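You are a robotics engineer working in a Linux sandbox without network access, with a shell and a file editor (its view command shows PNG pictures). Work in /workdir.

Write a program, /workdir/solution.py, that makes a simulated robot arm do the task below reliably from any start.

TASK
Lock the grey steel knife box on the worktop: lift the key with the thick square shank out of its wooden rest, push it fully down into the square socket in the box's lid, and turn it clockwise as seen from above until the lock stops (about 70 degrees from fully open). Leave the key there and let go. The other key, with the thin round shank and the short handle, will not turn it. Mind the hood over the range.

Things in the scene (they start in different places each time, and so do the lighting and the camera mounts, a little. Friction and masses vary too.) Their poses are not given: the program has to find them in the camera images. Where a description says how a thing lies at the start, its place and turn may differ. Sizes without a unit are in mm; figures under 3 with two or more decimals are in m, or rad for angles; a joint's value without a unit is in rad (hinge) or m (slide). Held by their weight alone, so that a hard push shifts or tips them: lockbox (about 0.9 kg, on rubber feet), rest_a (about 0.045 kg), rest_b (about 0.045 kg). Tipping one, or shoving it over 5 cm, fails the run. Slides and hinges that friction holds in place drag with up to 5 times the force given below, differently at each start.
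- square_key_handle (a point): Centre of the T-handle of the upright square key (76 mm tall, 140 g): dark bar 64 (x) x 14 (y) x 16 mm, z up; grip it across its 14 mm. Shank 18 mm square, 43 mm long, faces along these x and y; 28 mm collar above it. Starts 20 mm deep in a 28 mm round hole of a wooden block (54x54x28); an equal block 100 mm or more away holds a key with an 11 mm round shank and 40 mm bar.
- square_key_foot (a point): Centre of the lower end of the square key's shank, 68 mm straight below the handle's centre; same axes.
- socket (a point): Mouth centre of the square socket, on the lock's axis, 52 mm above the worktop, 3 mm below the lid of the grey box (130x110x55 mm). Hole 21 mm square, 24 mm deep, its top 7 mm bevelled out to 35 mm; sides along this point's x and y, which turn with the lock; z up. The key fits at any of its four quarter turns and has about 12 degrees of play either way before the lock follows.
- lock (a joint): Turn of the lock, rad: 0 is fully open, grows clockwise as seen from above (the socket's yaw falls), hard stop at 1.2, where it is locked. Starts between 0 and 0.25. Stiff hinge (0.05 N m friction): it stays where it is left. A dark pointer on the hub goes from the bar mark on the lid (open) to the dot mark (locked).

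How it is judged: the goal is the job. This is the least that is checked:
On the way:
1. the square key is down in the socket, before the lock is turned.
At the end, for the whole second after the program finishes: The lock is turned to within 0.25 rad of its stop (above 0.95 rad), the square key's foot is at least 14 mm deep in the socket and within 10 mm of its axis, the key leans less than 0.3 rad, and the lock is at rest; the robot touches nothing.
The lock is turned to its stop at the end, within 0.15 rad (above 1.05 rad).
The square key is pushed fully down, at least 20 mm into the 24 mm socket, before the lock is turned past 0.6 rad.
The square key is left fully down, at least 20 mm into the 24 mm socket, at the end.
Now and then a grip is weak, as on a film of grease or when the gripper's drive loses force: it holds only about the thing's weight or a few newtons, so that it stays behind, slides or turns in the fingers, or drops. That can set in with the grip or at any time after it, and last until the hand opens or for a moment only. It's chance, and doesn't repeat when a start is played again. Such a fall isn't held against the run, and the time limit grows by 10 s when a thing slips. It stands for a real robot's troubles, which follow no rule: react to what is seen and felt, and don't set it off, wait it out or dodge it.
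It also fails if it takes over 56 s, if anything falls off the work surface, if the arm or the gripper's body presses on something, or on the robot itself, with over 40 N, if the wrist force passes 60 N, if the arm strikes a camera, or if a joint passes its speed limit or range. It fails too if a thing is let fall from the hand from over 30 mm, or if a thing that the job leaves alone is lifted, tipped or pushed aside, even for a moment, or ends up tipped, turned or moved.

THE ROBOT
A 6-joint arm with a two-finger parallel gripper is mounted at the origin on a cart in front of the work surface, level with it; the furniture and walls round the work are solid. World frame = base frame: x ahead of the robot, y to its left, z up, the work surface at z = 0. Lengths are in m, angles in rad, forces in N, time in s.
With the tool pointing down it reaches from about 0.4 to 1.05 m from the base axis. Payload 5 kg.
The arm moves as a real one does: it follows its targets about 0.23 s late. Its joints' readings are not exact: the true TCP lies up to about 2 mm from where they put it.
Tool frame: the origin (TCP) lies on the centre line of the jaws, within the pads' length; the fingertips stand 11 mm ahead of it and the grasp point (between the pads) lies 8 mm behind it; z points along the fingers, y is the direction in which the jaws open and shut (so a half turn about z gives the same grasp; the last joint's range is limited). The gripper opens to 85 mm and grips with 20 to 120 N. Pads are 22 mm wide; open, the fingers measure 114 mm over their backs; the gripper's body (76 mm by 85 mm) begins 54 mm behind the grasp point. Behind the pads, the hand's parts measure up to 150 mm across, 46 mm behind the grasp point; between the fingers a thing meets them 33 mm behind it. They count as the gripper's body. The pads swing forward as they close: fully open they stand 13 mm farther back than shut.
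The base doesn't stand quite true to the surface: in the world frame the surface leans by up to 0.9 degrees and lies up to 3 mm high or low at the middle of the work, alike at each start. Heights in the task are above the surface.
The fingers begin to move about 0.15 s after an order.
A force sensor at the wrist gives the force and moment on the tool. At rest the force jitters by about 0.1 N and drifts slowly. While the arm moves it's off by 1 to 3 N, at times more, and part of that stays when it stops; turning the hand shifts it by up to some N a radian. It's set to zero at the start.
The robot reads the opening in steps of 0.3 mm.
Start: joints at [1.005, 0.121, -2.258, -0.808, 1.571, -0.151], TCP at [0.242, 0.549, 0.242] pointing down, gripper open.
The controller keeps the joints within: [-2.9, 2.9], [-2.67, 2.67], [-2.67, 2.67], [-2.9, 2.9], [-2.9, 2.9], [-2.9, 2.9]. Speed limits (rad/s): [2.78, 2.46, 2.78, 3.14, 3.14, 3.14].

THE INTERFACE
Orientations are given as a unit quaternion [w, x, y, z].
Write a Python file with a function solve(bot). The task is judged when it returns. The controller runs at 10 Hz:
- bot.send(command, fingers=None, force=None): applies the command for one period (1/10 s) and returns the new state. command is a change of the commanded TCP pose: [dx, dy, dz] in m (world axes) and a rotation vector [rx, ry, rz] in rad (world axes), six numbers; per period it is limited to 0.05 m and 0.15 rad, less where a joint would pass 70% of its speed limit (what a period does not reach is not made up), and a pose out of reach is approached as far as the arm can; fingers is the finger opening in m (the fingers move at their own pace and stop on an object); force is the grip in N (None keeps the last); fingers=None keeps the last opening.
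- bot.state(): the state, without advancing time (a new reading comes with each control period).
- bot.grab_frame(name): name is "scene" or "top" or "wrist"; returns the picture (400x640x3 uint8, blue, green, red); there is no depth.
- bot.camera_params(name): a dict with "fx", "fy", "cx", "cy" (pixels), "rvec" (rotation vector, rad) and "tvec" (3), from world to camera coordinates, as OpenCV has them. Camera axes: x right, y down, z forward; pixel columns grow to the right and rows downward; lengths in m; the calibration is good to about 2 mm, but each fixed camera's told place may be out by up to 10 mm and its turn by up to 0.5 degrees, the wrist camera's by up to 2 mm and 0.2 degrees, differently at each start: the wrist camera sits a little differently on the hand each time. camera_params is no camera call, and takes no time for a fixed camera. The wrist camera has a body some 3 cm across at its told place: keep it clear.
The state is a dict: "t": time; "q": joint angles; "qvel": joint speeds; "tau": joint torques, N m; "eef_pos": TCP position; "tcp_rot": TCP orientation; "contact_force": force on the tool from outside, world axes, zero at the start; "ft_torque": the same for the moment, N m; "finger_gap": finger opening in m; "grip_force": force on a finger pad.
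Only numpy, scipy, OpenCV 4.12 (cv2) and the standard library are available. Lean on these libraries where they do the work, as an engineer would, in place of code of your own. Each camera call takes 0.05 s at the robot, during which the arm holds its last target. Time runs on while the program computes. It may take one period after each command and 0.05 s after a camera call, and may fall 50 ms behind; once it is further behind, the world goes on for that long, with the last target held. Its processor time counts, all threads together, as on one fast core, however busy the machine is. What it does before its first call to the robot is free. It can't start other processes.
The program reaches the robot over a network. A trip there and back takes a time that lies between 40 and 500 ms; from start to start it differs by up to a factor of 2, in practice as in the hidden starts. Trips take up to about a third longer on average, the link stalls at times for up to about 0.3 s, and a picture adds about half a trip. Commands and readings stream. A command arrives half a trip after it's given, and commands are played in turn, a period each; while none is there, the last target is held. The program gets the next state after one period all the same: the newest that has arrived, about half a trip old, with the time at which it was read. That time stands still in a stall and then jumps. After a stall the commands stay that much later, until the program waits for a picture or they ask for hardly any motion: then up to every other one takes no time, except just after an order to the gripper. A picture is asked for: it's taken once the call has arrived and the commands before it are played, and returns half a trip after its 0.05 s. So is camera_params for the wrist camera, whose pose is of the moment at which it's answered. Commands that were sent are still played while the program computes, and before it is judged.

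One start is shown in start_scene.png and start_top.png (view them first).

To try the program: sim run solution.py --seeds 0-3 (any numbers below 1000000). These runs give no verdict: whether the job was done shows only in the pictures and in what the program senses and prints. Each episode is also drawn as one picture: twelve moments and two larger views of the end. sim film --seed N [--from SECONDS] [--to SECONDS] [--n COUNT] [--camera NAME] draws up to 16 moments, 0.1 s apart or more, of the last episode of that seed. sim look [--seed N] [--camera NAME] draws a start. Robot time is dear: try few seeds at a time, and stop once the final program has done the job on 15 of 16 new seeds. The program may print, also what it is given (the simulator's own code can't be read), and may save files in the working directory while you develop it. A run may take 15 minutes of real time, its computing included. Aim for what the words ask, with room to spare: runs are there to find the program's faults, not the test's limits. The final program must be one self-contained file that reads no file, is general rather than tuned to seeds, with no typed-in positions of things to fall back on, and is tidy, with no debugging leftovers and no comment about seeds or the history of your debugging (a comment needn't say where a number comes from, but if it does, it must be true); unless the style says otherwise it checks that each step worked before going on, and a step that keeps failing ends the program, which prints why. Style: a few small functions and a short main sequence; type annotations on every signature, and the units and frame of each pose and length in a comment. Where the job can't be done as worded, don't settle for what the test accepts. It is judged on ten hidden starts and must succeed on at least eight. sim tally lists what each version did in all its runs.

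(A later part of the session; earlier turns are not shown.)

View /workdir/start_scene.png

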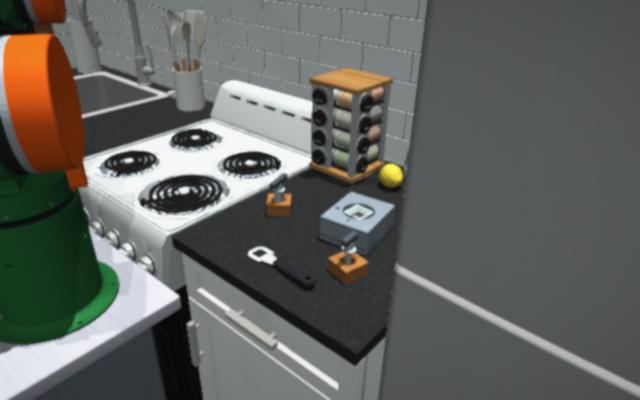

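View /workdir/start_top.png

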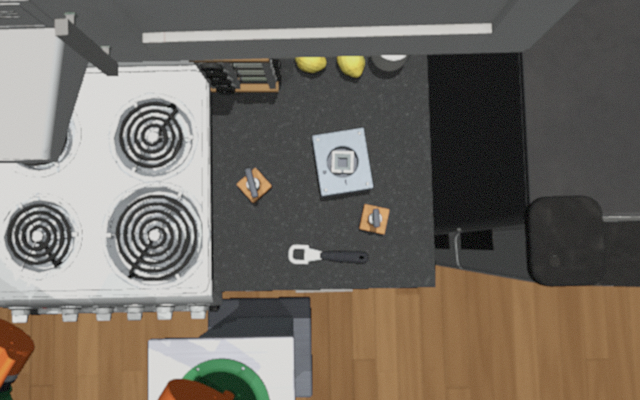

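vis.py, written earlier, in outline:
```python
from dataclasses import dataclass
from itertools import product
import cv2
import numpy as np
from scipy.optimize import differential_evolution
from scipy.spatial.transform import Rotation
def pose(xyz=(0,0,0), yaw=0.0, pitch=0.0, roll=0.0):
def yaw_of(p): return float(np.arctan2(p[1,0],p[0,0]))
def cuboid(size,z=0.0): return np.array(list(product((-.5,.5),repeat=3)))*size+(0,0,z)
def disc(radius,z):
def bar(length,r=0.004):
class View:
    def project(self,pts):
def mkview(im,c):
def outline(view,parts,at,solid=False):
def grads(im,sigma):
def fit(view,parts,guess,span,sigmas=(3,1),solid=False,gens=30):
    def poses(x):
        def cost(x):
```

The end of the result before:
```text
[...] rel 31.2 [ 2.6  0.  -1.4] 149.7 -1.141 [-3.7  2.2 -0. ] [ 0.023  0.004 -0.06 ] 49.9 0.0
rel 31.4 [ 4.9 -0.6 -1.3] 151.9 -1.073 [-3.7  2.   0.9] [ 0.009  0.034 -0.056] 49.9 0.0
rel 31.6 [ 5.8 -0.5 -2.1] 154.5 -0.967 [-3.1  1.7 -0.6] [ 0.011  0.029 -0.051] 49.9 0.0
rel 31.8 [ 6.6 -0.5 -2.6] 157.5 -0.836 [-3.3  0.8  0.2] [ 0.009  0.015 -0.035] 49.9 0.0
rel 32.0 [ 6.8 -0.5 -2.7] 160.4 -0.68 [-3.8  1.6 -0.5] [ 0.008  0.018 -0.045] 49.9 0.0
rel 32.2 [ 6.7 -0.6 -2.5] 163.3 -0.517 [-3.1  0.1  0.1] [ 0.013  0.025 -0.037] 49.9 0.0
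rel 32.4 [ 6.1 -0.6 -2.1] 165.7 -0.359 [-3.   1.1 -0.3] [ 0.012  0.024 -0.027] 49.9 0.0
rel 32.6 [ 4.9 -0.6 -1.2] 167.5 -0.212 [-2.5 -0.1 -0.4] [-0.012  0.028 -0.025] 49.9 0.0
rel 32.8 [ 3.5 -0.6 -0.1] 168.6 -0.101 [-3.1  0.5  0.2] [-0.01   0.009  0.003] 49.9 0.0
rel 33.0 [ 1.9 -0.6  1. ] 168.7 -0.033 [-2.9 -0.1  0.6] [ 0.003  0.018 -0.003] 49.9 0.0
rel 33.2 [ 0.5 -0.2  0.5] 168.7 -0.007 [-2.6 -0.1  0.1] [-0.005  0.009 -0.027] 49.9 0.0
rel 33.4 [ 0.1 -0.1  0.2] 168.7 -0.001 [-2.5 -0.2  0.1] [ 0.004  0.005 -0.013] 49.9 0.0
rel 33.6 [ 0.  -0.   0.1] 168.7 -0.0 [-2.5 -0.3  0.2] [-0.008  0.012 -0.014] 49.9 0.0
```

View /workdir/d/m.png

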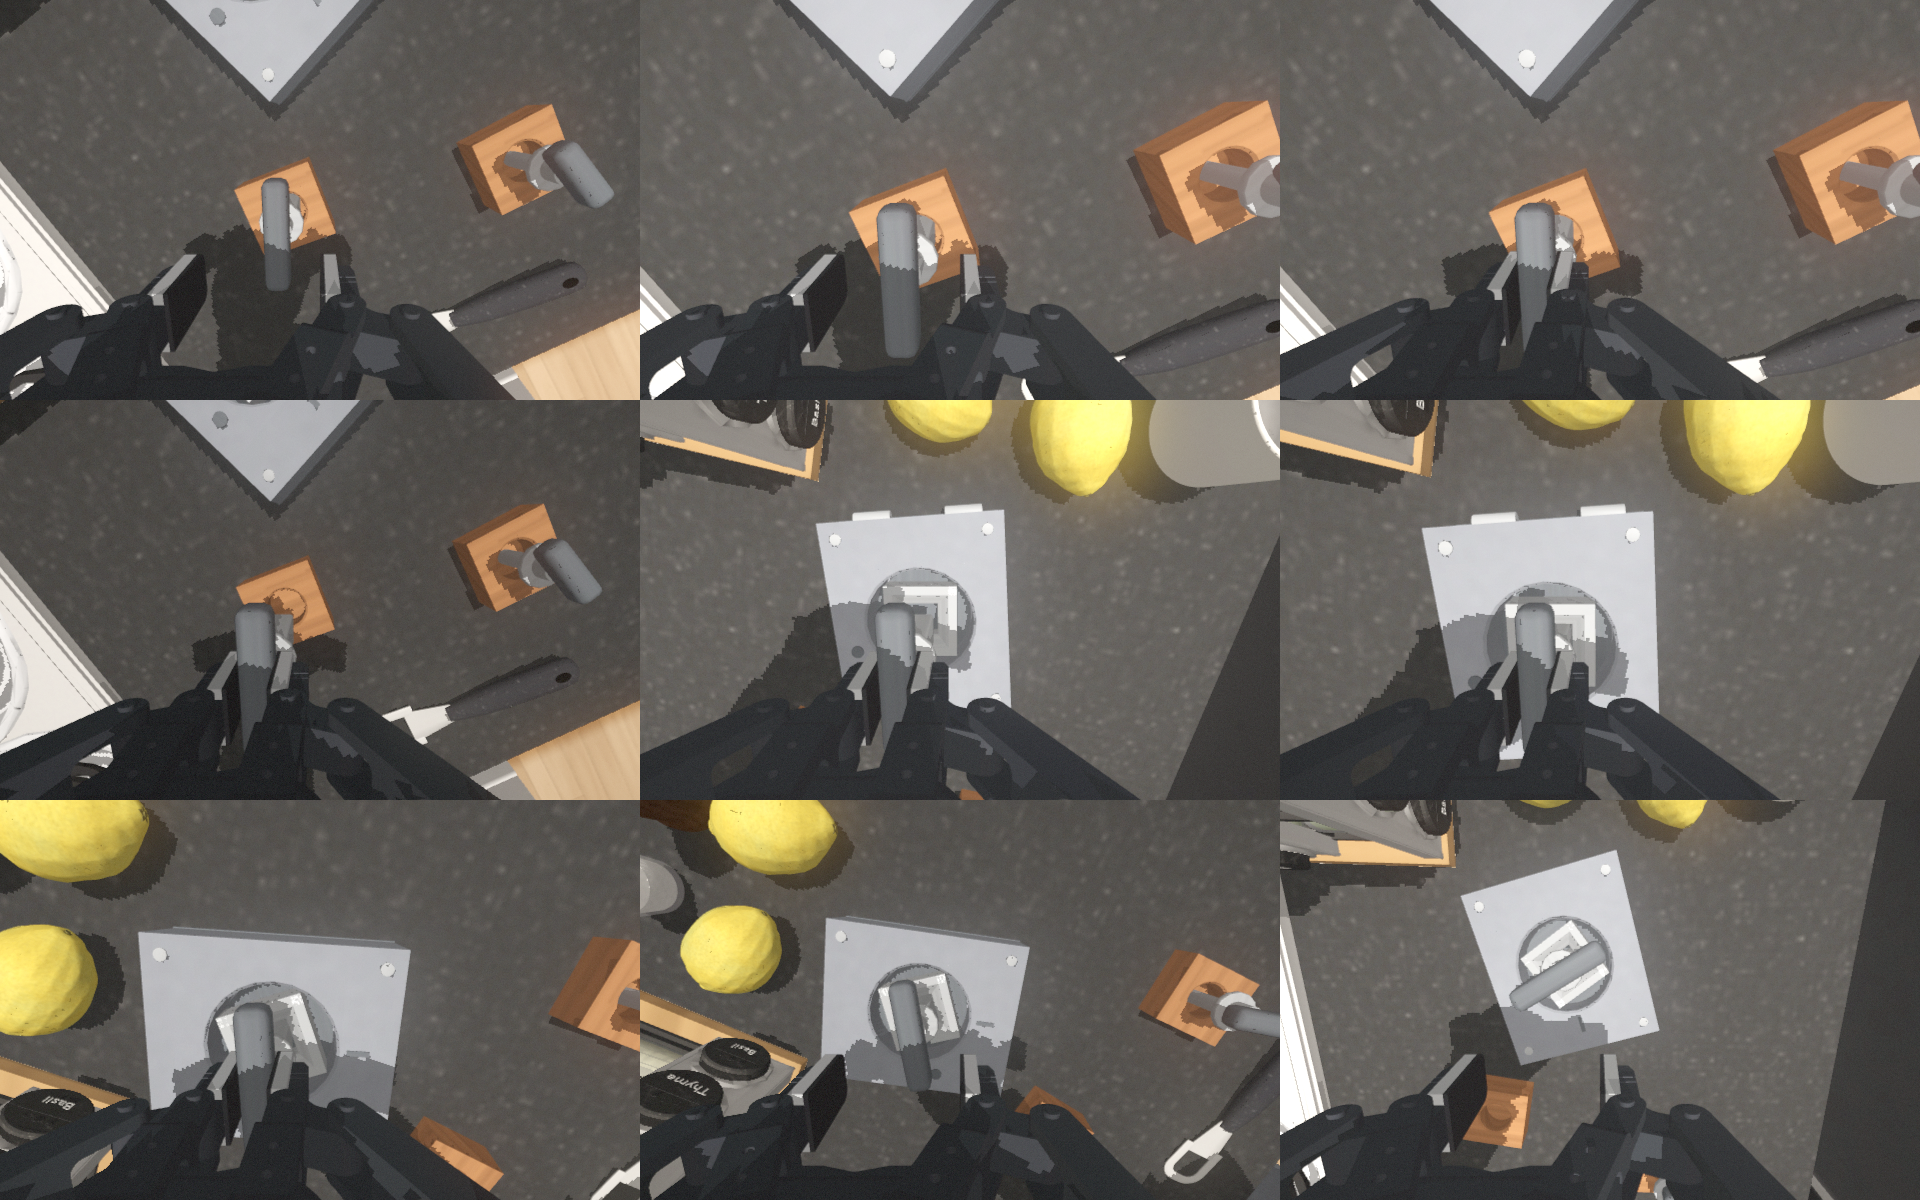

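```bash
cd /workdir; cat > t7.py <<'E'
from vis import *
import pickle
l,p=pickle.load(open('d/ex1.pkl','rb'));l2,p2=pickle.load(open('d/ex2.pkl','rb'))
d={x[0]:mkview(x[1],x[2]) for x in p+p2}
out=[]
for n in ['ov','other','fw','fw2']:
    v=d[n];im=cv2.resize(np.uint8(255*(v.image/255)**.5),None,fx=1.5,fy=1.5)
    for y,c in((-.47,(0,0,255)),(-.49,(0,255,0)),(-.51,(255,0,0))):
        for P in ([(x,y,-.003) for x in np.arange(.25,.9,.02)],[(.9,y,z) for z in np.arange(0,.4,.02)],[(.34,y,z) for z in np.arange(-.3,.2,.02)]):
            for m in v.project(np.array(P)): cv2.circle(im,tuple(np.int32(np.clip(m*1.5,-9,2000))),1,c,-1)
    out.append(im)
cv2.imwrite('d/m.png',np.vstack([np.hstack(out[:2]),np.hstack(out[2:])]))
E
python t7.py
cat > t8.py <<'E'
from vis import *
import pickle,time
l,p=pickle.load(open('d/ex1.pkl','rb'));c=p[1][2]
def blobs(view,mask,size,z):
    H=np.linalg.inv(np.c_[view.matrix[:,:2],view.matrix[:,2]*z+view.matrix[:,3]])
    out=[]
    for cn in cv2.findContours(np.uint8(mask),cv2.RETR_LIST,cv2.CHAIN_APPROX_SIMPLE)[0]:
        xy=cv2.perspectiveTransform(np.float32(cn),H)
        (x,y),s,a=cv2.minAreaRect(xy)
        a=np.radians(a)+(s[1]>s[0])*np.pi/2
        e=np.abs(np.sort(s)[::-1]/size-1).max()
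        if e<.3 and .3<x<.75 and abs(y)<.6: out.append((e,pose((x,y,0),(a+np.pi/2)%np.pi-np.pi/2)))
    return sorted(out,key=lambda t:t[0])
out=[]
for s in range(1,49):
    t=time.process_time()
    v=mkview(cv2.imread(f'd/top/w{s}.png'),c)
    hsv=cv2.cvtColor(v.image,cv2.COLOR_BGR2HSV)
    wood=cv2.morphologyEx(cv2.inRange(hsv,(5,90,50),(20,255,255)),cv2.MORPH_CLOSE,np.ones((9,9)))
    R=blobs(v,wood,(.054,.054),.028)
    B=sorted([b for th in(80,110,140) for b in blobs(v,cv2.inRange(hsv,(0,0,th),(180,70,255)),(.13,.11),.055)],key=lambda t:t[0])
    im=cv2.resize(v.image,None,fx=2,fy=2);sc=[]
    draw(v,LID,B[0][1]@pose((0,0,.052)),im,2)
    for e,r in R:
        r=pose(r[:3,3]+[0,0,.008])
        a,sa=fit(v,[bar(.064,.005)],r,[.003,.003,0,0,0,1.6],(.8,),gens=12)
        b,sb=fit(v,[bar(.04,.005)],a,[.002,.002,0,0,0,.2],(.8,),gens=8)
        sc.append((sa-sb,sa,a))
    sc.sort(key=lambda t:-t[0]);draw(v,[bar(.064)],sc[0][2],im,2)
    print(s,np.round([e for e,_ in R],2),np.round([e for e,_ in B],2),[(round(float(a),2),round(float(b),2)) for a,b,_ in sc],sc[0][2][:2,3].round(3),round(yaw_of(sc[0][2]),2),B[0][1][:2,3].round(3),round(time.process_time()-t,2))
    out.append(cv2.resize(im[100:580,390:870],(240,240),interpolation=cv2.INTER_AREA))
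cv2.imwrite('d/m2.png',np.vstack([np.hstack(out[i:i+8]) for i in range(0,48,8)]))
E
OMP_NUM_THREADS=1 python t8.py
```

View /workdir/d/m.png

View /workdir/d/m2.png

```text
1 [0.07 0.08] [0.01 0.01 0.04 0.05 0.08 0.13 0.14 0.16 0.2  0.22 0.24 0.25 0.26 0.27] [(0.18, 0.74), (-0.25, 0.47)] [ 0.472 -0.146] -0.54 [ 0.612 -0.215] 0.09
2 [0.07 0.09] [0.01 0.02 0.03 0.06 0.12 0.13 0.21 0.21 0.27 0.28 0.29] [(0.17, 0.71), (-0.23, 0.43)] [ 0.511 -0.126] 0.46 [ 0.477 -0.327] 0.07
3 [0.05 0.07] [0.01 0.02 0.05 0.08 0.13 0.23 0.25 0.26] [(0.14, 0.68), (-0.22, 0.53)] [ 0.417 -0.084] -0.62 [ 0.612 -0.268] 0.08
4 [0.08 0.08] [0.01 0.02 0.05 0.05 0.08 0.1  0.13 0.15 0.17 0.2  0.22 0.24 0.25 0.25
 0.27 0.27 0.28] [(0.15, 0.66), (-0.26, 0.47)] [ 0.429 -0.126] 0.69 [ 0.564 -0.284] 0.06
5 [0.08 0.1 ] [0.01 0.01 0.04 0.07 0.09 0.11 0.12 0.15 0.22 0.23 0.23 0.25 0.25 0.25
 0.27 0.29] [(0.13, 0.65), (-0.28, 0.47)] [ 0.492 -0.392] -0.03 [ 0.475 -0.195] 0.06
6 [0.07 0.08] [0.02 0.04 0.06 0.09 0.11 0.13 0.13 0.22 0.24 0.25 0.26 0.27] [(0.11, 0.68), (-0.22, 0.49)] [ 0.445 -0.41 ] -0.34 [ 0.497 -0.245] 0.06
7 [0.06 0.07] [0.01 0.01 0.04 0.1  0.15 0.16 0.21 0.24 0.27 0.27] [(0.16, 0.72), (-0.26, 0.48)] [ 0.418 -0.033] 1.0 [ 0.587 -0.192] 0.06
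8 [0.08 0.09] [0.01 0.02 0.04 0.1  0.13 0.13 0.14 0.16 0.21 0.23 0.24 0.25 0.25 0.27
 0.27 0.29] [(0.12, 0.61), (-0.22, 0.42)] [ 0.459 -0.34 ] -0.18 [ 0.477 -0.216] 0.06
9 [0.07 0.08] [0.   0.02 0.05 0.08 0.09 0.12 0.15 0.18 0.22 0.23 0.24 0.25 0.25 0.27
 0.27] [(0.15, 0.69), (-0.26, 0.5)] [ 0.525 -0.25 ] 0.23 [ 0.498 -0.131] 0.06
10 [0.06 0.07] [0.01 0.01 0.03 0.05 0.12 0.14 0.14 0.22 0.24 0.25 0.27 0.29] [(0.2, 0.7), (-0.23, 0.41)] [ 0.494 -0.039] -0.17 [ 0.517 -0.252] 0.06
11 [0.07 0.1 ] [0.02 0.03 0.05 0.08 0.11 0.11 0.13 0.14 0.21 0.23 0.25 0.25 0.27] [(0.18, 0.7), (-0.19, 0.51)] [ 0.502 -0.367] -0.34 [ 0.553 -0.172] 0.06
12 [0.06 0.09] [0.01 0.02 0.05 0.1  0.13 0.14 0.14 0.17 0.21 0.21 0.23 0.24 0.25 0.26
 0.27 0.28] [(0.13, 0.7), (-0.27, 0.46)] [ 0.466 -0.02 ] -0.12 [ 0.482 -0.161] 0.06
13 [0.06 0.08] [0.01 0.02 0.13 0.16 0.24 0.27 0.27] [(0.17, 0.72), (-0.24, 0.48)] [ 0.549 -0.213] -0.28 [ 0.573 -0.08 ] 0.06
14 [0.08 0.09] [0.01 0.02 0.07 0.08 0.12 0.15 0.15 0.2  0.23 0.24 0.24 0.26 0.27 0.27] [(0.16, 0.67), (-0.24, 0.5)] [ 0.484 -0.203] 0.29 [ 0.588 -0.333] 0.07
15 [0.07 0.09] [0.   0.02 0.08 0.12 0.13 0.18 0.22 0.23 0.24 0.27 0.27 0.29] [(0.15, 0.66), (-0.28, 0.46)] [ 0.49  -0.374] -0.07 [ 0.53  -0.124] 0.08
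16 [0.08 0.1 ] [0.   0.03 0.05 0.08 0.13 0.14 0.18 0.2  0.22 0.24 0.25 0.26 0.27] [(0.12, 0.69), (-0.13, 0.56)] [ 0.445 -0.092] 0.08 [ 0.554 -0.329] 0.08
17 [0.06 0.07] [0.   0.02 0.04 0.05 0.09 0.14 0.18 0.23 0.25 0.25 0.27 0.27] [(0.15, 0.68), (-0.14, 0.53)] [ 0.483 -0.352] -0.04 [ 0.562 -0.159] 0.09
18 [0.07 0.07] [0.01 0.01 0.04 0.08 0.12 0.15 0.16 0.23 0.25 0.25 0.27 0.28 0.29] [(0.15, 0.67), (-0.19, 0.48)] [ 0.462 -0.304] 0.26 [ 0.537 -0.171] 0.08
19 [0.06 0.06] [0.01 0.02 0.04 0.05 0.13 0.2  0.23 0.26 0.27 0.29 0.3 ] [(0.16, 0.65), (-0.21, 0.53)] [ 0.403 -0.2  ] -0.01 [ 0.62  -0.198] 0.08
20 [0.07 0.1 ] [0.01 0.02 0.05 0.09 0.1  0.12 0.15 0.21 0.24 0.25 0.25 0.26] [(0.14, 0.63), (-0.27, 0.43)] [ 0.44  -0.352] 0.41 [ 0.493 -0.165] 0.06
21 [0.06 0.08] [0.01 0.01 0.04 0.08 0.1  0.14 0.22 0.23 0.24 0.25] [(0.14, 0.66), (-0.28, 0.47)] [ 0.416 -0.234] -0.33 [ 0.577 -0.285] 0.07
22 [0.09 0.09] [0.01 0.02 0.05 0.08 0.09 0.11 0.11 0.13 0.21 0.23 0.23 0.25 0.27 0.27] [(0.17, 0.7), (-0.28, 0.45)] [ 0.486 -0.282] 0.27 [ 0.495 -0.126] 0.06
23 [0.09 0.1 ] [0.02 0.03 0.08 0.09 0.12 0.14 0.16 0.21 0.24 0.25 0.26 0.28 0.29] [(0.15, 0.66), (-0.22, 0.5)] [ 0.503 -0.189] -0.08 [ 0.606 -0.289] 0.06
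24 [0.07 0.08] [0.01 0.03 0.07 0.09 0.09 0.09 0.12 0.16 0.23 0.23 0.25 0.26 0.3 ] [(0.11, 0.65), (-0.25, 0.48)] [ 0.477 -0.056] -0.86 [ 0.565 -0.236] 0.07
25 [0.03 0.07] [0.01 0.01 0.04 0.12 0.14 0.16 0.16 0.22 0.23 0.25 0.25 0.27 0.29] [(0.19, 0.68), (-0.24, 0.5)] [ 0.434 -0.121] -0.02 [ 0.517 -0.28 ] 0.06
26 [0.06 0.09] [0.01 0.02 0.04 0.05 0.09 0.11 0.13 0.17 0.22 0.23 0.24 0.25 0.26 0.27
 0.27 0.3 ] [(0.16, 0.68), (-0.24, 0.48)] [ 0.457 -0.377] -0.18 [ 0.507 -0.209] 0.07
27 [0.03 0.07] [0.01 0.02 0.04 0.1  0.12 0.15 0.19 0.21 0.23 0.23 0.25 0.26 0.27] [(0.15, 0.63), (-0.23, 0.43)] [ 0.434 -0.197] 0.24 [ 0.581 -0.282] 0.07
28 [0.08 0.08] [0.01 0.02 0.04 0.06 0.08 0.12 0.13 0.21 0.23 0.24 0.25 0.27 0.27 0.29] [(0.15, 0.69), (-0.24, 0.5)] [ 0.475 -0.118] -0.25 [ 0.61  -0.263] 0.07
29 [0.07 0.08] [0.01 0.02 0.04 0.05 0.1  0.14 0.16 0.21 0.22 0.24 0.25 0.27 0.27] [(0.18, 0.66), (-0.17, 0.56)] [ 0.514 -0.117] 0.49 [ 0.497 -0.274] 0.06
30 [0.08 0.08] [0.01 0.02 0.05 0.06 0.06 0.12 0.14 0.17 0.24 0.25 0.25 0.27 0.29 0.29] [(0.12, 0.61), (-0.2, 0.53)] [ 0.401 -0.308] -0.28 [ 0.529 -0.281] 0.07
31 [0.07 0.08] [0.01 0.02 0.04 0.04 0.13 0.21 0.25 0.25 0.29 0.3 ] [(0.17, 0.69), (-0.19, 0.55)] [ 0.454 -0.227] -0.37 [ 0.558 -0.362] 0.07
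32 [0.05 0.08] [0.01 0.02 0.02 0.06 0.1  0.11 0.13 0.15 0.18 0.21 0.22 0.24 0.25 0.25
 0.27 0.27 0.3 ] [(0.16, 0.7), (-0.26, 0.51)] [ 0.343 -0.403] -0.52 [ 0.524 -0.247] 0.07
33 [0.07 0.08] [0.01 0.03 0.05 0.05 0.08 0.11 0.14 0.17 0.22 0.22 0.23 0.25 0.27 0.27
 0.28] [(0.16, 0.68), (-0.21, 0.48)] [ 0.481 -0.183] 0.09 [ 0.588 -0.328] 0.07
34 [0.07 0.08] [0.01 0.01 0.04 0.04 0.06 0.12 0.23 0.25 0.27] [(0.16, 0.65), (-0.17, 0.55)] [ 0.439 -0.312] 0.46 [ 0.531 -0.182] 0.07
35 [0.06 0.06] [0.01 0.01 0.05 0.1  0.13 0.24 0.27 0.28] [(0.17, 0.71), (-0.24, 0.44)] [ 0.513 -0.237] -0.21 [ 0.494 -0.114] 0.07
36 [0.07 0.08] [0.01 0.02 0.05 0.08 0.09 0.12 0.14 0.15 0.21 0.23 0.24 0.25 0.25 0.27] [(0.15, 0.66), (-0.09, 0.55)] [ 0.481 -0.198] -0.07 [ 0.607 -0.274] 0.07
37 [0.03 0.08] [0.   0.02 0.02 0.04 0.1  0.11 0.12 0.14 0.19 0.2  0.22 0.23 0.23 0.24
 0.26 0.27 0.3 ] [(0.16, 0.67), (-0.28, 0.48)] [ 0.488 -0.245] -0.64 [ 0.55  -0.097] 0.06
38 [0.06 0.07] [0.   0.02 0.05 0.05 0.09 0.12 0.14 0.2  0.22 0.23 0.24 0.25 0.29] [(0.15, 0.68), (-0.26, 0.43)] [ 0.444 -0.299] -0.13 [ 0.529 -0.17 ] 0.07
39 [0.08 0.09] [0.   0.02 0.04 0.05 0.06 0.09 0.1  0.12 0.14 0.21 0.23 0.24 0.25 0.25
 0.26 0.27 0.29 0.29] [(0.14, 0.66), (-0.23, 0.45)] [ 0.494 -0.241] 0.13 [ 0.554 -0.098] 0.09
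40 [0.08 0.09] [0.01 0.02 0.03 0.08 0.13 0.2  0.23 0.24 0.27 0.29 0.29] [(0.16, 0.68), (-0.24, 0.47)] [ 0.408 -0.333] -0.6 [ 0.621 -0.258] 0.08
41 [0.07 0.09] [0.01 0.01 0.1  0.12 0.13 0.19 0.2  0.21 0.22 0.23 0.26 0.29] [(0.11, 0.64), (-0.23, 0.47)] [ 0.365 -0.41 ] 0.62 [ 0.516 -0.13 ] 0.09
42 [0.05 0.07] [0.01 0.03 0.03 0.05 0.09 0.13 0.2  0.25 0.27 0.27] [(0.17, 0.7), (-0.24, 0.48)] [ 0.516 -0.172] 0.09 [ 0.586 -0.296] 0.08
43 [0.08 0.09] [0.01 0.02 0.04 0.08 0.1  0.13 0.15 0.21 0.23 0.25 0.25 0.26 0.27 0.27] [(0.16, 0.65), (-0.28, 0.48)] [ 0.425 -0.24 ] -0.56 [ 0.599 -0.345] 0.06
44 [0.08 0.08] [0.01 0.01 0.04 0.08 0.13 0.14 0.16 0.18 0.21 0.23 0.24 0.25 0.25 0.27] [(0.12, 0.66), (-0.21, 0.51)] [ 0.468 -0.057] 0.15 [ 0.513 -0.306] 0.06
45 [0.08 0.09] [0.   0.03 0.03 0.06 0.08 0.11 0.13 0.15 0.21 0.22 0.23 0.25 0.25 0.27
 0.29] [(0.16, 0.7), (-0.18, 0.54)] [ 0.4   -0.339] 0.04 [ 0.506 -0.166] 0.07
46 [0.08 0.09] [0.01 0.02 0.04 0.04 0.09 0.13 0.16 0.22 0.24 0.25 0.26 0.27 0.27] [(0.18, 0.7), (-0.14, 0.44)] [ 0.42  -0.074] -0.56 [ 0.522 -0.241] 0.06
47 [0.07 0.1 ] [0.   0.02 0.04 0.08 0.12 0.13 0.17 0.22 0.24 0.25 0.25 0.27 0.27] [(0.17, 0.7), (-0.27, 0.47)] [ 0.526 -0.039] 0.42 [ 0.543 -0.217] 0.06
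48 [0.09 0.11] [0.01 0.02 0.04 0.07 0.09 0.12 0.14 0.17 0.22 0.24 0.24 0.25 0.26 0.26
 0.27] [(0.17, 0.69), (-0.16, 0.54)] [ 0.514 -0.385] -0.06 [ 0.539 -0.105] 0.06
```

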